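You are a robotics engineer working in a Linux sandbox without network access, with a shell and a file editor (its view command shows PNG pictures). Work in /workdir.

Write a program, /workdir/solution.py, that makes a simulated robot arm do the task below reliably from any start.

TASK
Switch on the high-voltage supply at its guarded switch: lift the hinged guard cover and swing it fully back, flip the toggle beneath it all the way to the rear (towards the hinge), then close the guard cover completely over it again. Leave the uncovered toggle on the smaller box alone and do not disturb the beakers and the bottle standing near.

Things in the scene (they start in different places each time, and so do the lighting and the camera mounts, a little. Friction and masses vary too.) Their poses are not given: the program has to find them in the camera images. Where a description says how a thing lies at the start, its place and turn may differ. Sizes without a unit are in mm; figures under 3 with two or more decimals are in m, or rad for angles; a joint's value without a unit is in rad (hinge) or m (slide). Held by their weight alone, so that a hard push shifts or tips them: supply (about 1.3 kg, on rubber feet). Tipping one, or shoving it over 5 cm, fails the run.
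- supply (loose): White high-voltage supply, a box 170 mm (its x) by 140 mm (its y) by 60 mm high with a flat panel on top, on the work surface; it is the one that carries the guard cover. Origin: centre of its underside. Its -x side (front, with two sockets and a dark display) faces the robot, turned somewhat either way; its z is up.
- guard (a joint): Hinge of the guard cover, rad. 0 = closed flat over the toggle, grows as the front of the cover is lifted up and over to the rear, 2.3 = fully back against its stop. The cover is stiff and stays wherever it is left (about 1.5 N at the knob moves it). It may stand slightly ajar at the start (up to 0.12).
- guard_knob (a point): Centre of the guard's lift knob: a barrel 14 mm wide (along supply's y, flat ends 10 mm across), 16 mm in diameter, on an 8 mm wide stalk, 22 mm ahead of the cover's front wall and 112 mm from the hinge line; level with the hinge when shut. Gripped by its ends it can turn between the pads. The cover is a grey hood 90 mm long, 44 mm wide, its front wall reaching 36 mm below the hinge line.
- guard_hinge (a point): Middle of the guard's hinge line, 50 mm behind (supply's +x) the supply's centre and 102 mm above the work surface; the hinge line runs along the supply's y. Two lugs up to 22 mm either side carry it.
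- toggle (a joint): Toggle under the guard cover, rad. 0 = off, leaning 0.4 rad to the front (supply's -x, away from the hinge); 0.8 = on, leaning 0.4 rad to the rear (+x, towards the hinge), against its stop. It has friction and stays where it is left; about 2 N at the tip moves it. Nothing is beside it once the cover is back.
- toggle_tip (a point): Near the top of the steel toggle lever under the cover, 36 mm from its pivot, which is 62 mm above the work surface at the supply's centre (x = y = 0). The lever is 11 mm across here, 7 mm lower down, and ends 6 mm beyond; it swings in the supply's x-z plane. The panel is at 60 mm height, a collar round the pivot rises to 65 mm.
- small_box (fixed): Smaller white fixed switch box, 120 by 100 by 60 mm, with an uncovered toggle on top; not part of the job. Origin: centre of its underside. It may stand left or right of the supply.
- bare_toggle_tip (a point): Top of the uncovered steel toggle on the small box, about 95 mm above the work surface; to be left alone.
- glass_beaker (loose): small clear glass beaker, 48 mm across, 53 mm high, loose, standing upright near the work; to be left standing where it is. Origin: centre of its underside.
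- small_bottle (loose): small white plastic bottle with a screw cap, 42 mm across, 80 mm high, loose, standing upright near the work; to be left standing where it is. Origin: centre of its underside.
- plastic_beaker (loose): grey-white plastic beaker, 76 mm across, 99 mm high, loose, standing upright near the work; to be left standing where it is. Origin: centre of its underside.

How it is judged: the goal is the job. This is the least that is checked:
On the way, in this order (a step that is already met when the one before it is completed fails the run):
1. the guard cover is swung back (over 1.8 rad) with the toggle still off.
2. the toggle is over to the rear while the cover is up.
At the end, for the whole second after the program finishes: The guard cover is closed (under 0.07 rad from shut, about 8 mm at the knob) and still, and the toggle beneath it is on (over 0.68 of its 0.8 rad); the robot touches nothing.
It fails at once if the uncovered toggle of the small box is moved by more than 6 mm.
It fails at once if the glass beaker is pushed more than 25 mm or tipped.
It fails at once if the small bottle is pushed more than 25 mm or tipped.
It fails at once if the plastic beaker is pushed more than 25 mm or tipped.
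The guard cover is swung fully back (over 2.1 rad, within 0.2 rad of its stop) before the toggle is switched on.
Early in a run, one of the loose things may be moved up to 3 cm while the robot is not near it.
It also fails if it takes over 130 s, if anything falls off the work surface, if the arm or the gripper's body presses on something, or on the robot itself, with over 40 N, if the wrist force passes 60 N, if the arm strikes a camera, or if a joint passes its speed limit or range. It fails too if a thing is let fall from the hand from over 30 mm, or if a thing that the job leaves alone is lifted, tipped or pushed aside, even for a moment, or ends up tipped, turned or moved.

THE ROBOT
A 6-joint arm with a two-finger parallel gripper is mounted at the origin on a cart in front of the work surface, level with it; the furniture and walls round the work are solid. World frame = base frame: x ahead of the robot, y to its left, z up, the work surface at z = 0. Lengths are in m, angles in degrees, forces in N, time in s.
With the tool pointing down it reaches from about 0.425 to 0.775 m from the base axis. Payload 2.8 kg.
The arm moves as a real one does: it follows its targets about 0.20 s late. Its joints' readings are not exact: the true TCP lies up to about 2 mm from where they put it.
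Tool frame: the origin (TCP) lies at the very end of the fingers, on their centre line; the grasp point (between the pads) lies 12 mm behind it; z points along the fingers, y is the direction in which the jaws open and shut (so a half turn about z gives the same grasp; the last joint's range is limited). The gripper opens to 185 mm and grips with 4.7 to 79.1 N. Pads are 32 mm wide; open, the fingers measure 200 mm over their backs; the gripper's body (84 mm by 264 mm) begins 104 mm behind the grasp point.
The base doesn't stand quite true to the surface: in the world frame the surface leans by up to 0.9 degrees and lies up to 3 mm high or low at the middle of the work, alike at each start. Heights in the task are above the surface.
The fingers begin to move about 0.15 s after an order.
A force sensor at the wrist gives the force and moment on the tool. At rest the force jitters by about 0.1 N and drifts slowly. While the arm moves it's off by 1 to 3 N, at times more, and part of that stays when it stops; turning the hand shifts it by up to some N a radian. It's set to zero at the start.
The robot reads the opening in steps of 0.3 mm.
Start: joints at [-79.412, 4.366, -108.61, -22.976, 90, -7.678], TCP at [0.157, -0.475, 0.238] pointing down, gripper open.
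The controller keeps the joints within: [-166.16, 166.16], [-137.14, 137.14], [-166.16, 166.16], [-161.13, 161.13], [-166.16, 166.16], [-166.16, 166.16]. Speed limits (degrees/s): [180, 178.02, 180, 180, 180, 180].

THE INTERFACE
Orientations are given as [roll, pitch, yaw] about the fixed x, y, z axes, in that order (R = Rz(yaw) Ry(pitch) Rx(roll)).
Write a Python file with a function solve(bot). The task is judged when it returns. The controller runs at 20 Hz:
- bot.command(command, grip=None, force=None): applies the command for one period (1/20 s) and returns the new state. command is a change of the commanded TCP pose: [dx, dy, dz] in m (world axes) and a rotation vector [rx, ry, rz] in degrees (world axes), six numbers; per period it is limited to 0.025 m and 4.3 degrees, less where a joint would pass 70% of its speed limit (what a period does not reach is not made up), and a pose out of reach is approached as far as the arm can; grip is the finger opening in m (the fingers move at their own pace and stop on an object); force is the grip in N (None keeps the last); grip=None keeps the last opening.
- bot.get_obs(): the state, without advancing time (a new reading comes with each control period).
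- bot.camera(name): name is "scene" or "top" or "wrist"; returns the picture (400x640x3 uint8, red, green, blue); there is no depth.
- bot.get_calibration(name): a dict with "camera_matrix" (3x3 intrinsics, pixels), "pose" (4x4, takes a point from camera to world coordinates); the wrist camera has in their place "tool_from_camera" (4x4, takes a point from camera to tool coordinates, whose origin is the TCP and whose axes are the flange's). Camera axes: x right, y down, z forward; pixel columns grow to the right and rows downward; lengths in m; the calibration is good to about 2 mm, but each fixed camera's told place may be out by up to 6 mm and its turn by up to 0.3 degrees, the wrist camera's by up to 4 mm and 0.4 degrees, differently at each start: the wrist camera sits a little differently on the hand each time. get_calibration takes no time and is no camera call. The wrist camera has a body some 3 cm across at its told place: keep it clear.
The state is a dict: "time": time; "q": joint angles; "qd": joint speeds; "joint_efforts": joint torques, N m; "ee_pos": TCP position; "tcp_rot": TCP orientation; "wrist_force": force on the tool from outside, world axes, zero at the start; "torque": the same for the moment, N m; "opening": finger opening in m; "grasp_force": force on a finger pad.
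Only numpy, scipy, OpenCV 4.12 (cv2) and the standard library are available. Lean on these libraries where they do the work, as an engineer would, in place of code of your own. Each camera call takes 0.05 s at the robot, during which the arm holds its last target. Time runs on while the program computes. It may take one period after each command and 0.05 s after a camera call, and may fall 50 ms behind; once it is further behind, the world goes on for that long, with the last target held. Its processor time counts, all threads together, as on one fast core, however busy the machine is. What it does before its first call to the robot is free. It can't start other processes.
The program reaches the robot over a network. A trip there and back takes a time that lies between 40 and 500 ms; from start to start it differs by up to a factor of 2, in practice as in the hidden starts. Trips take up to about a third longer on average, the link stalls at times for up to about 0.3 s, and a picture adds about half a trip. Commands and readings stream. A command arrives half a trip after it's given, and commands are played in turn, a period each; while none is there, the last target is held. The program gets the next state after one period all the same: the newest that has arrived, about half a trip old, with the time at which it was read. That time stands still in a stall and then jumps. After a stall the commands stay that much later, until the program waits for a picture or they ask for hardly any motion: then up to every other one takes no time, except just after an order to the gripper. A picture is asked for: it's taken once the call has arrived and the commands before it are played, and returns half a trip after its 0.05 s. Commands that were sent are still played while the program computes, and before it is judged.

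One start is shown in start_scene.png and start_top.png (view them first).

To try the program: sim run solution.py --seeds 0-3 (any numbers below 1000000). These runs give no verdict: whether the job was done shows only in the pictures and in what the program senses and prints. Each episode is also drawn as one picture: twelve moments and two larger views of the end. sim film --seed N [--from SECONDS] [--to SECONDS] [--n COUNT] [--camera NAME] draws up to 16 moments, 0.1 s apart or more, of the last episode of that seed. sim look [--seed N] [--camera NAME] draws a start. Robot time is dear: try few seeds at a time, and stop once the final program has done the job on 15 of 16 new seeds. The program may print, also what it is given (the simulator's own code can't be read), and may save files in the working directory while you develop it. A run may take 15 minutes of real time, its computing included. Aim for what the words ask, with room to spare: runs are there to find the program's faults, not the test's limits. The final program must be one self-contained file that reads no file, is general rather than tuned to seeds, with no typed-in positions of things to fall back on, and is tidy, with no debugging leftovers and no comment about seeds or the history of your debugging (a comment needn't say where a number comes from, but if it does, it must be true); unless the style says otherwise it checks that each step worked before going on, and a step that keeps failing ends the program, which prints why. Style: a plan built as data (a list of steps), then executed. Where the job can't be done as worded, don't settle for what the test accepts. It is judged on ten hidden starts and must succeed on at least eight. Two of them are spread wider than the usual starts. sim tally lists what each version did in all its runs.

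View /workdir/start_scene.png

View /workdir/start_top.png

```bash
cd /workdir; ls -la; sim --help; sim run --help; sim look --help; sim film --help; nproc; python3 -V
```

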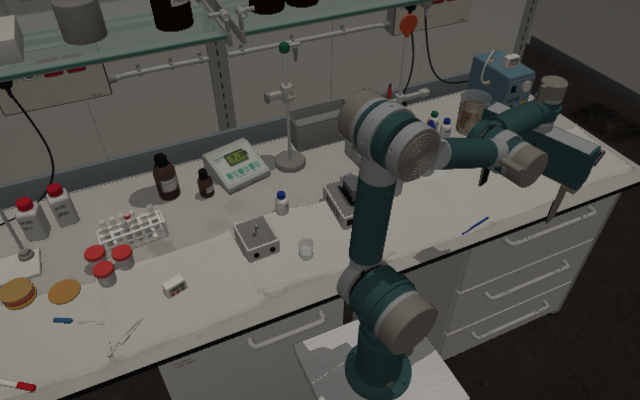

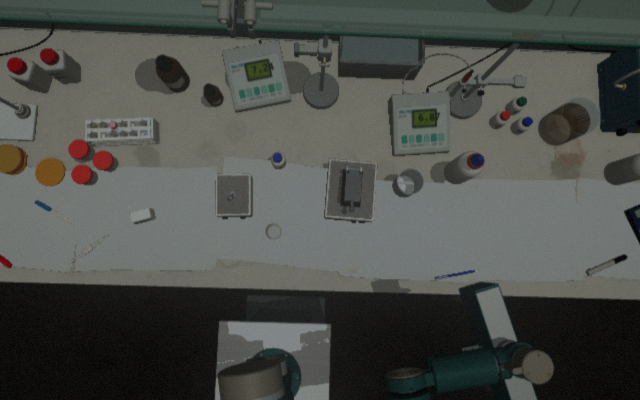

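```text
total 700
drwxr-xr-x  3 agent agent   4096 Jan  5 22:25 .
drwxr-xr-x 23 root  root    4096 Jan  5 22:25 ..
drwxr-xr-x  2 agent agent   4096 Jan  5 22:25 pics
-rw-r--r--  1 agent agent 306734 Jan  1  1970 start_scene.png
-rw-r--r--  1 agent agent 394646 Jan  1  1970 start_top.png
usage: sim [-h] {run,look,film,tally} ...

positional arguments:
  {run,look,film,tally}

options:
  -h, --help            show this help message and exit
usage: sim run [-h] [--seeds SEEDS] [--film] program

positional arguments:
  program

options:
  -h, --help     show this help message and exit
  --seeds SEEDS
  --film
usage: sim look [-h] [--seed SEED] [--camera CAMERA]

options:
  -h, --help       show this help message and exit
  --seed SEED
  --camera CAMERA
usage: sim film [-h] [--seed SEED] [--from START] [--to STOP] [--n N]
                [--camera CAMERA]

options:
  -h, --help       show this help message and exit
  --seed SEED
  --from START
  --to STOP
  --n N
  --camera CAMERA
4
Python 3.13.15
```

```bash
cd /workdir; for s in 0 1 2 3 4 5; do sim look --seed $s --camera top; done; sim look --seed 0 --camera wrist; ls pics; sim tally
```

```text
picture: /workdir/pics/look_1.png
picture: /workdir/pics/look_2.png
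picture: /workdir/pics/look_3.png
picture: /workdir/pics/look_4.png
picture: /workdir/pics/look_5.png
picture: /workdir/pics/look_6.png
picture: /workdir/pics/look_7.png
look_1.png
look_2.png
look_3.png
look_4.png
look_5.png
look_6.png
look_7.png
no runs yet
```

```bash
cd /workdir; python3 -c "
import cv2,numpy as np
ims=[cv2.imread(f'pics/look_{i}.png') for i in range(1,7)]
print(ims[0].shape)
cv2.imwrite('m.png',np.vstack([np.hstack(ims[i:i+2]) for i in (0,2,4)]))"
```

View /workdir/m.png

View /workdir/pics/look_7.png

```text
(400, 640, 3)
```

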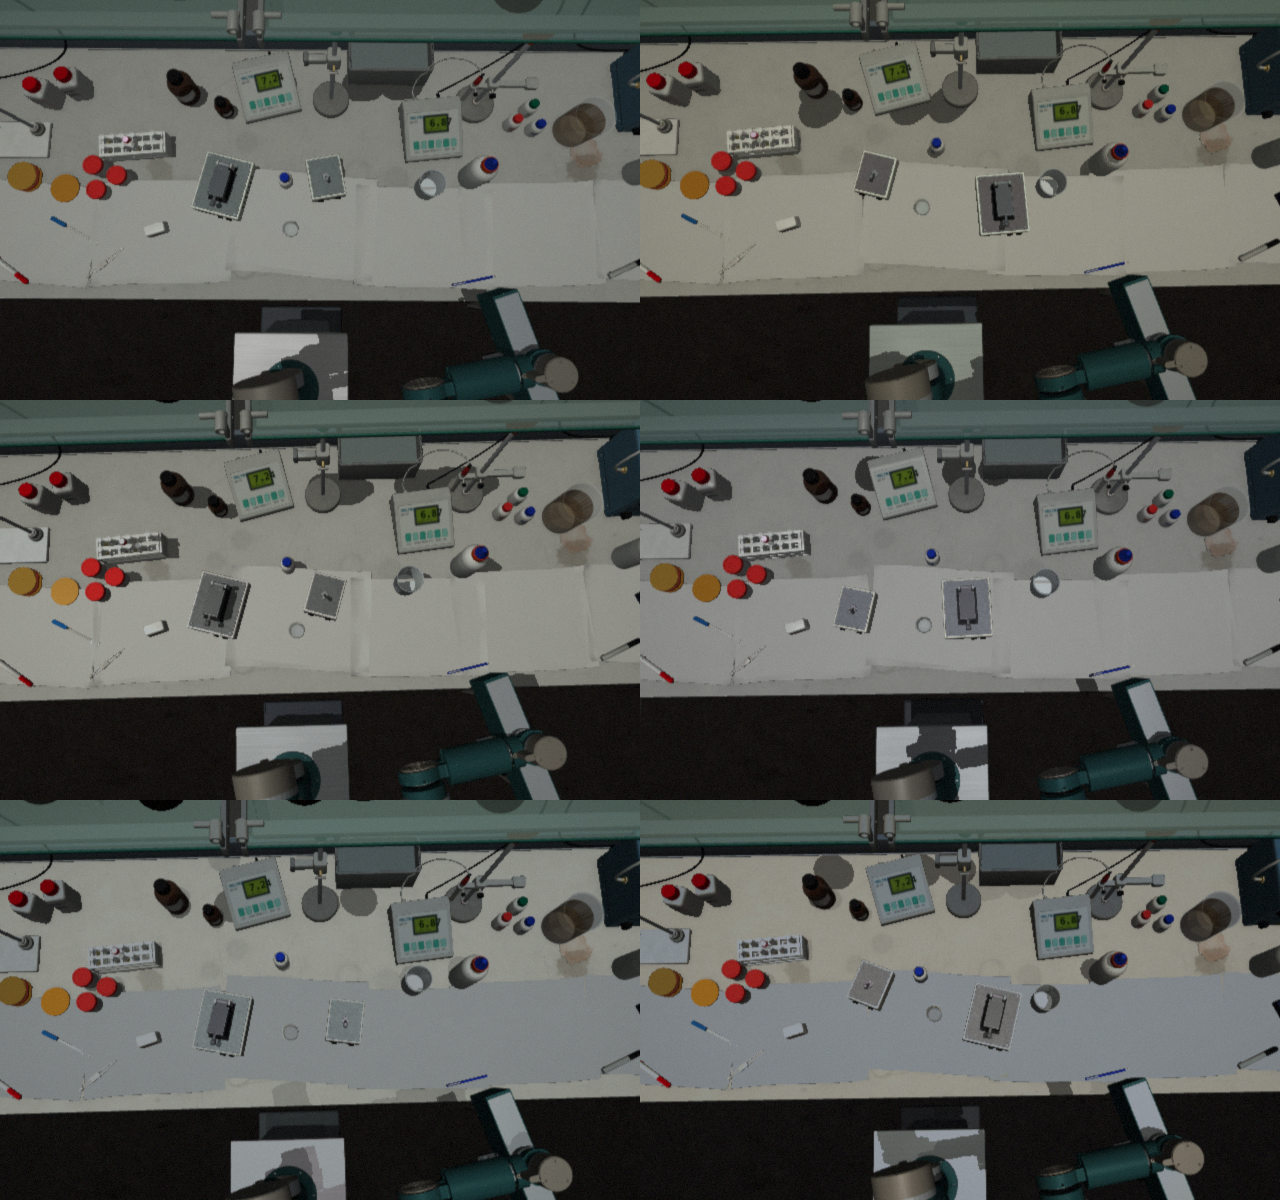

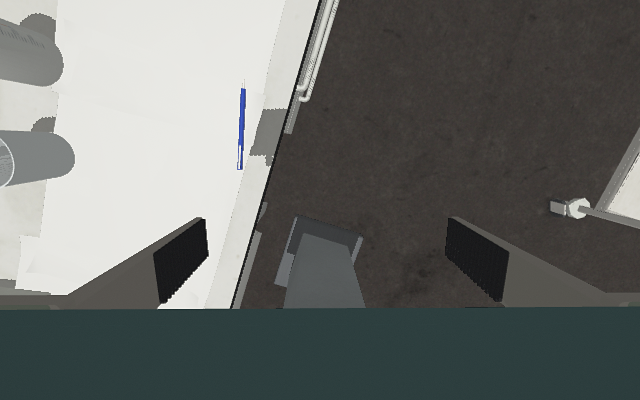

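```bash
cd /workdir; mkdir -p d; cat > probe.py <<'E'
import numpy as np, cv2, pickle
def solve(bot):
    np.set_printoptions(precision=4,suppress=True)
    print(bot.get_obs())
    D={}
    for n in ('scene','top','wrist'):
        c=bot.get_calibration(n); print(n,{k:np.array(v) for k,v in c.items()})
        D[n]=(c,bot.camera(n)); print(bot.get_obs()['time'])
    pickle.dump(D,open('d/probe.pkl','wb'))
E
sim run probe.py --seeds 0; ls d
```

```text
seed 0: ran (3.02 s)
  peaks (forces smoothed over 0.04 s; joint_speed as a share of its limit): {'wrist_N': 0.02, 'joint_speed': 0.0}
  printed:
    {'time': 0.0, 'q': array([ -79.4128,    4.3965, -108.6571,  -22.9454,   90.0004,   -7.6805]), 'qd': array([ 0.0976, -0.0494, -0.1799, -0.0579, -0.1349,  0.0094]), 'joint_efforts': array([ -0.0883, -27.3784,  18.1392,  -5.4444,  -0.0149,   0.014 ]), 'ee_pos': array([ 0.1566, -0.4743,  0.2377]), 'tcp_rot': array([-179.9852,    0.1072,  -71.7323]), 'wrist_force': array([0., 0., 0.]), 'torque': array([-0.0001, -0.0008,  0.0005]), 'grasp_force': 0.0, 'opening': 0.184704}
    scene {'camera_matrix': array([[500.6037,   0.    , 318.3096],
           [  0.    , 500.6037, 196.3016],
           [  0.    ,   0.    ,   1.    ]]), 'pose': array([[-0.4558, -0.5846,  0.6712, -0.5295],
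           [-0.8896,  0.3251, -0.3209,  0.377 ],
           [-0.0306, -0.7433, -0.6682,  1.1052],
           [ 0.    ,  0.    ,  0.    ,  1.    ]])}
    0.4
    top {'camera_matrix': array([[479.0823,   0.    , 319.5335],
           [  0.    , 479.0823, 197.8112],
           [  0.    ,   0.    ,   1.    ]]), 'pose': array([[ 0.0026, -0.9879,  0.1552,  0.321 ],
           [-1.    , -0.0017,  0.0064, -0.0878],
           [-0.006 , -0.1552, -0.9879,  1.3935],
           [ 0.    ,  0.    ,  0.    ,  1.    ]])}
    0.9667
    wrist {'camera_matrix': array([[284.1202,   0.    , 317.3934],
           [  0.    , 284.1202, 201.3972],
           [  0.    ,   0.    ,   1.    ]]), 'tool_from_camera': array([[ 0.0004, -0.9745, -0.2242,  0.0739],
           [ 1.    ,  0.0004, -0.0001, -0.0054],
           [ 0.0002, -0.2242,  0.9745, -0.2102],
           [ 0.    ,  0.    ,  0.    ,  1.    ]])}
    1.5333
1 run
probe.pkl
```

```bash
cd /workdir; for s in $(seq 6 35); do sim look --seed $s --camera top >/dev/null; done; python3 -c "
import cv2,numpy as np
idx=list(range(1,7))+list(range(8,38))
ims=[cv2.imread(f'pics/look_{i}.png') for i in idx]
for s,i in enumerate(ims): cv2.imwrite(f'd/top{s}.png',i)
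c=[cv2.resize(i[130:270,170:450],None,fx=1.6,fy=1.6,interpolation=cv2.INTER_CUBIC) for i in ims]
cv2.imwrite('m.png',np.vstack([np.hstack(c[i:i+4]) for i in range(0,36,4)]))"
```

View /workdir/m.png

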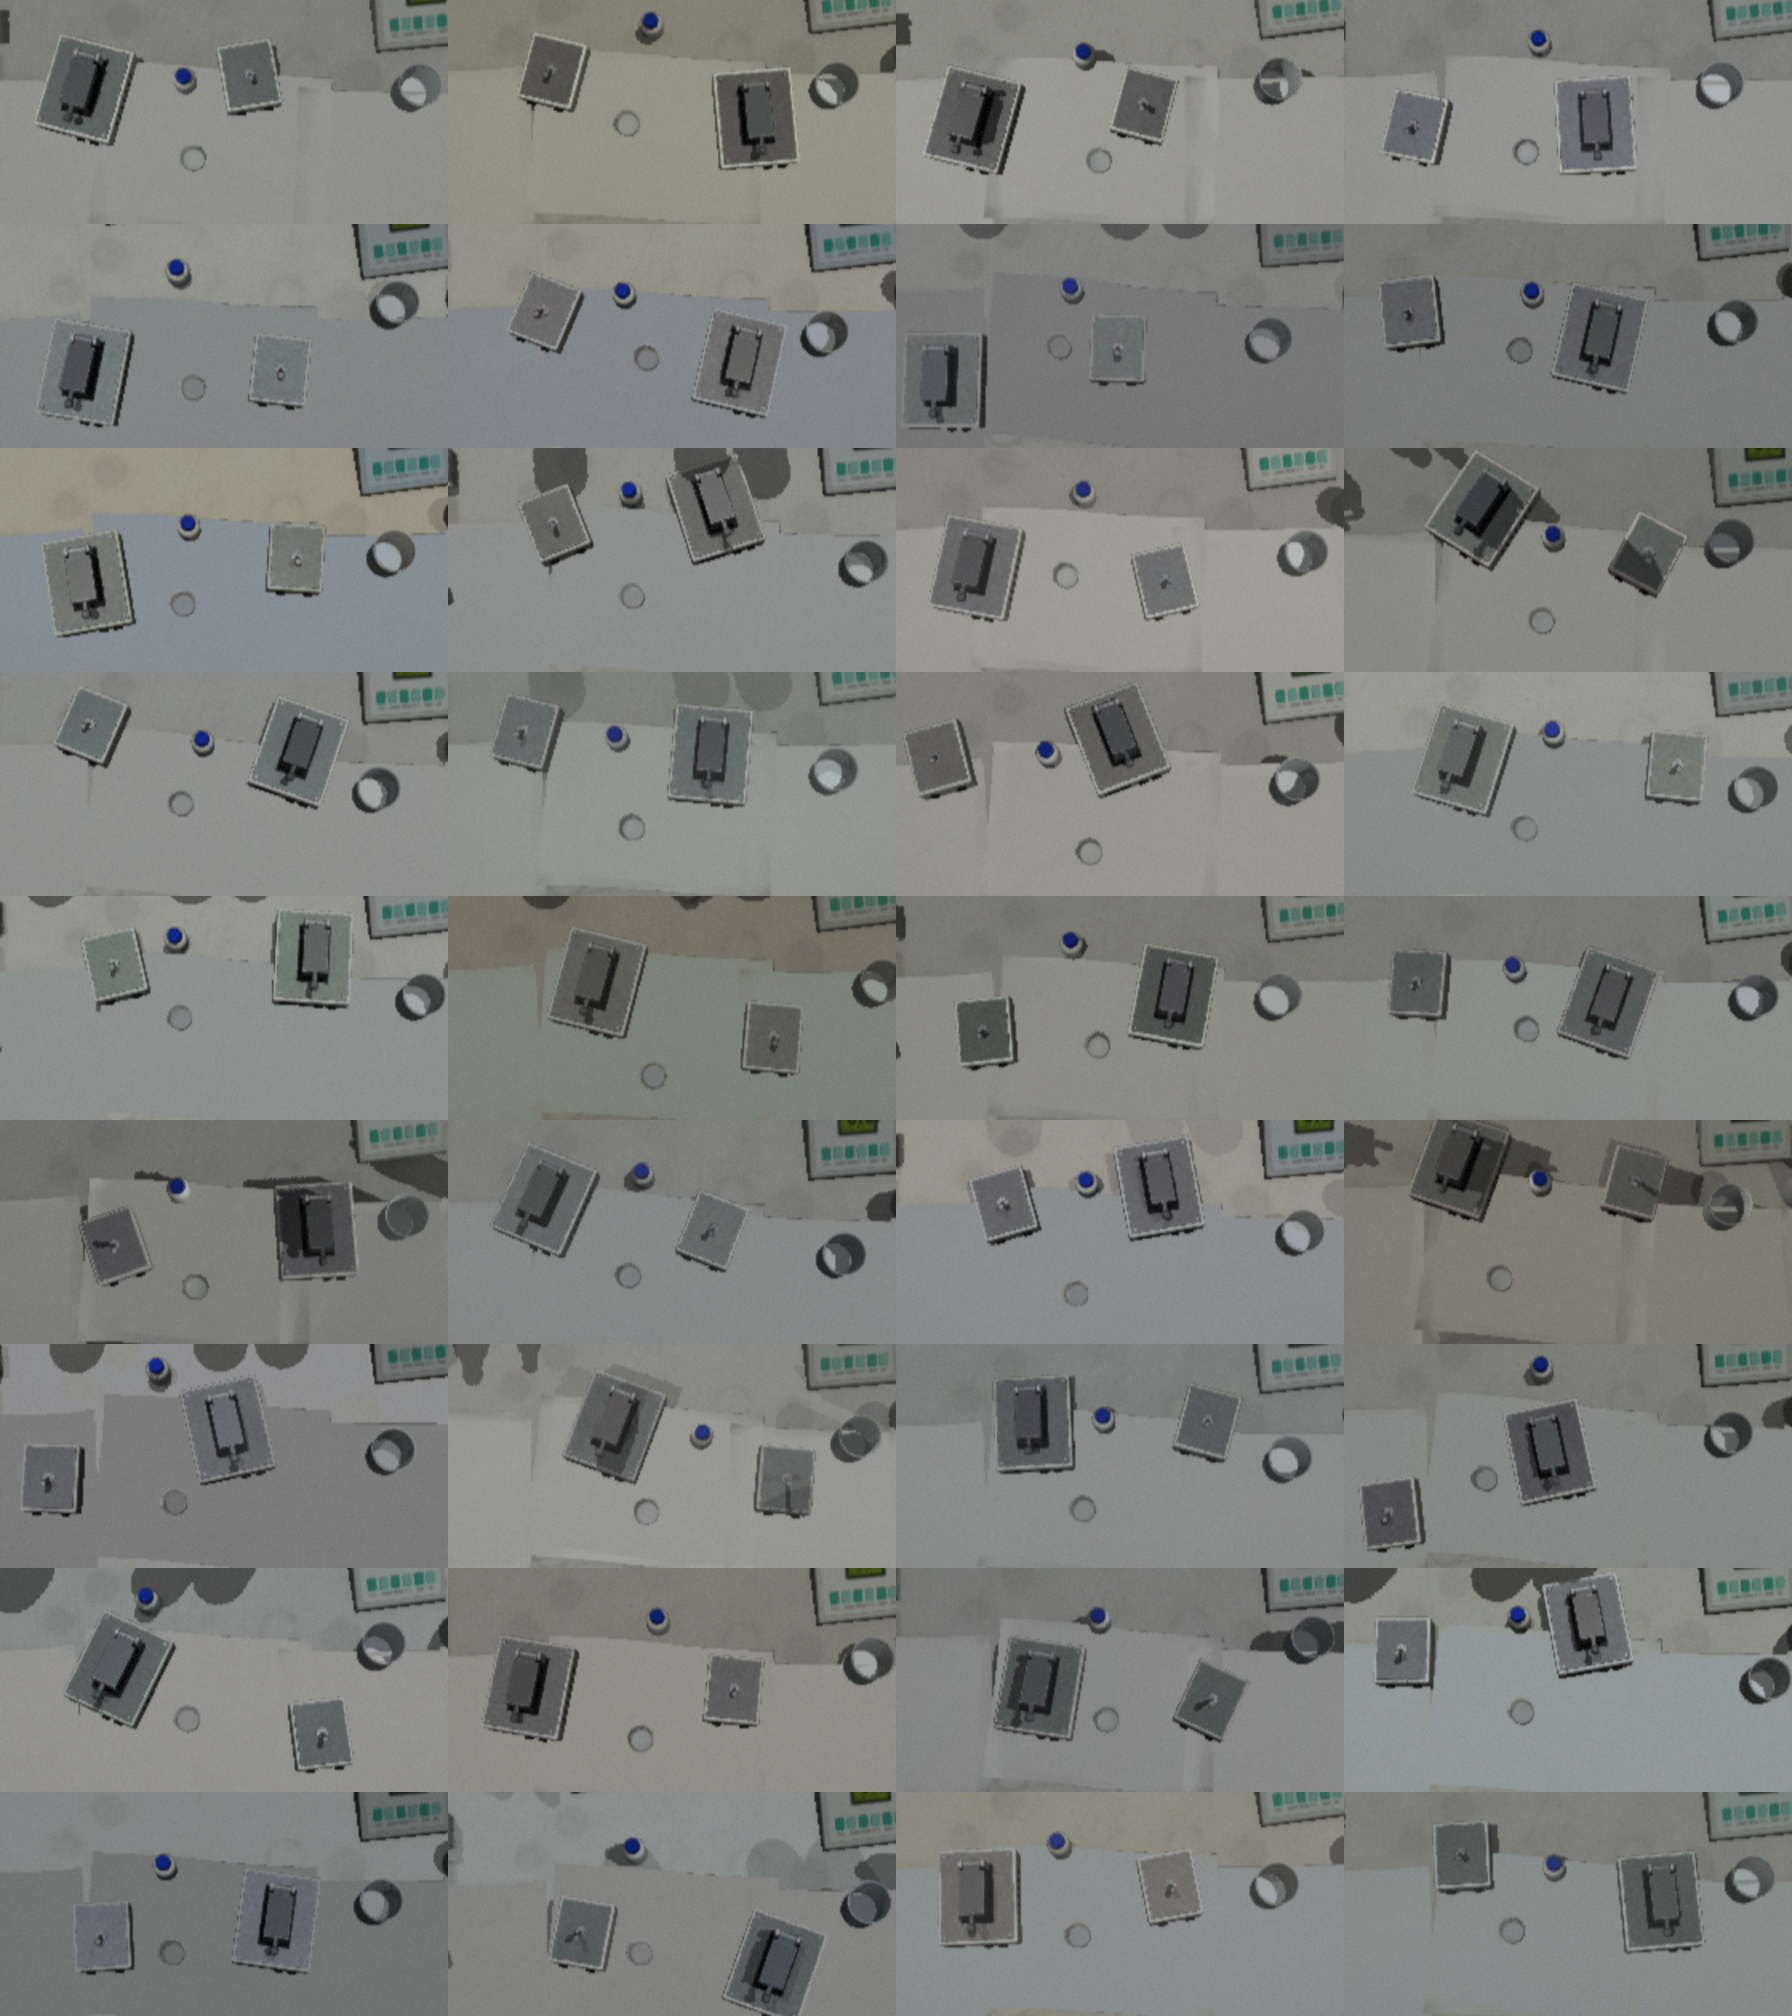

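```bash
cd /workdir; cat > det.py <<'E'
import numpy as np, cv2
def project(K,T,P):
    c=(np.asarray(P)-T[:3,3])@T[:3,:3]
    return c[...,:2]/c[...,2:]*K[0,0]+K[:2,2]
def find_rim(img,K,T,centre,half,cell,yaws,hx=0.083,hy=0.068,inset=0.007):
    g=np.log(cv2.cvtColor(img,cv2.COLOR_RGB2GRAY).astype(np.float32)+8)
    n=int(half/cell); best=(-1e9,)
    a,b,d=round(hx/cell),round(hy/cell),round(inset/cell)
    out=[]
    for yaw in yaws:
        c,s=np.cos(yaw),np.sin(yaw)
        A=np.array([[c*cell,-s*cell,centre[0]-n*cell*(c-s)],[s*cell,c*cell,centre[1]-n*cell*(s+c)],[0,0,0.06],[0,0,1]])
        H=K@np.linalg.inv(T)[:3]@A
        w=cv2.warpPerspective(g,H,(2*n+1,2*n+1),flags=cv2.INTER_LINEAR|cv2.WARP_INVERSE_MAP,borderMode=cv2.BORDER_REPLICATE)
        sides=[]
        for axis,off,k in((1,a,(1,2*b-2*d+1)),(0,b,(2*a-2*d+1,1))):
            for sg in(1,-1):
                st=np.clip((w-np.roll(w,sg*d,axis))/0.12,-1,1)
                ridge=np.clip((w-np.roll(w,-sg*d,axis))/0.06,-1,1)
                sides.append(np.roll(cv2.blur(0.75*st+0.25*ridge,k),-sg*off,axis))
        sc=0.5*(np.mean(sides,0)+np.min(sides,0))
        _,v,_,(i,j)=cv2.minMaxLoc(sc)
        p=A@[i,j,1]; out.append((v,p[0],p[1],yaw))
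        cv2.circle(sc,(i,j),int(0.04/cell),-1,-1)
        _,v,_,(i,j)=cv2.minMaxLoc(sc)
        p=A@[i,j,1]; out.append((v,p[0],p[1],yaw))
    out.sort(reverse=True)
    sec=[o for o in out if np.hypot(o[1]-out[0][1],o[2]-out[0][2])>0.03][0]
    return out[0],sec
if __name__=='__main__':
    import pickle,time
    c=pickle.load(open('d/probe.pkl','rb'))['top'][0]
    for s in range(36):
        t=time.process_time()
        r,sec=find_rim(cv2.imread(f'd/top{s}.png')[...,::-1].copy(),np.array(c['camera_matrix']),np.array(c['pose']),(0.6,0),0.48,0.002,np.radians(np.arange(-54,55,3)))
        print(s,np.round(r[:3],3),round(np.degrees(r[3])),np.round(sec,2),round(time.process_time()-t,2))
E
python3 det.py
```

```text
0 [0.744 0.57  0.197] -15 [ 0.4   0.02  0.01 -0.84] 0.37
1 [ 0.864  0.518 -0.201] 3 [0.4  0.9  0.14 0.31] 0.24
2 [0.536 0.508 0.213] -15 [ 0.41  0.02 -0.05  0.89] 0.24
3 [ 0.559  0.507 -0.101] 3 [ 0.38  0.77 -0.43  0.16] 0.23
4 [0.395 0.019 0.021] -48 [ 0.38  0.74 -0.37  0.05] 0.25
5 [0.515 0.862 0.12 ] 15 [0.4  0.06 0.22 0.42] 0.24
6 [ 0.411  0.76  -0.382] 3 [0.41 0.2  0.37 0.  ] 0.23
7 [ 0.767  0.526 -0.109] -12 [ 0.41  0.03  0.08 -0.94] 0.22
8 [0.489 0.487 0.193] 12 [0.46 0.86 0.13 0.26] 0.22
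9 [0.52  0.873 0.093] 12 [0.36 0.13 0.44 0.  ] 0.22
10 [0.605 0.507 0.208] -12 [0.42 0.84 0.14 0.26] 0.22
11 [0.587 0.622 0.103] -33 [ 0.4   0.7  -0.4   0.05] 0.22
12 [0.446 0.875 0.112] 12 [ 0.41  0.21 -0.54  0.16] 0.23
13 [ 0.605  0.581 -0.119] -6 [0.41 0.86 0.11 0.26] 0.24
14 [ 0.641  0.61  -0.048] 21 [0.38 0.14 0.06 0.05] 0.23
15 [0.716 0.575 0.137] -15 [ 0.38  0.76 -0.4   0.05] 0.23
16 [ 0.491  0.621 -0.211] -3 [ 0.41  0.76 -0.39  0.05] 0.22
17 [0.857 0.575 0.083] -15 [ 0.38  0.2  -0.22  0.  ] 0.23
18 [0.478 0.831 0.097] 15 [ 0.47  0.54 -0.15 -0.21] 0.23
19 [ 0.459  0.53  -0.121] -21 [ 0.39  0.76 -0.37  0.1 ] 0.24
20 [0.445 0.025 0.046] -51 [ 0.43  0.52 -0.21  0.05] 0.22
21 [0.51  0.58  0.182] -24 [ 0.42  0.82  0.38 -0.84] 0.2
22 [ 0.414  1.176 -0.081] -54 [ 0.39  0.03  0.05 -0.89] 0.21
23 [0.527 0.657 0.143] -18 [ 0.36  0.03  0.02 -0.84] 0.22
24 [ 0.669  0.579 -0.056] 12 [0.42 0.9  0.11 0.26] 0.22
25 [0.469 0.857 0.116] 12 [ 0.41  0.58  0.06 -0.37] 0.23
26 [0.633 0.588 0.108] 3 [0.39 0.17 0.4  0.05] 0.22
27 [ 0.53   0.538 -0.015] 12 [ 0.42  0.2  -0.18  0.  ] 0.24
28 [0.684 0.551 0.14 ] -24 [ 0.38  0.76 -0.36  0.1 ] 0.22
29 [0.571 0.507 0.206] -12 [0.41 0.02 0.02 0.79] 0.21
30 [0.745 0.518 0.094] -9 [ 0.4   0.12 -0.21 -0.05] 0.22
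31 [0.418 0.136 0.35 ] 9 [ 0.41  0.61 -0.09  0.16] 0.22
32 [0.444 0.868 0.128] 15 [ 0.38  0.06 -0.22 -0.42] 0.21
33 [ 0.663  0.418 -0.234] -21 [0.41 0.85 0.08 0.26] 0.21
34 [0.707 0.541 0.201] 3 [0.43 0.84 0.12 0.31] 0.21
35 [ 0.505  0.534 -0.216] 6 [0.42 0.88 0.12 0.26] 0.2
```

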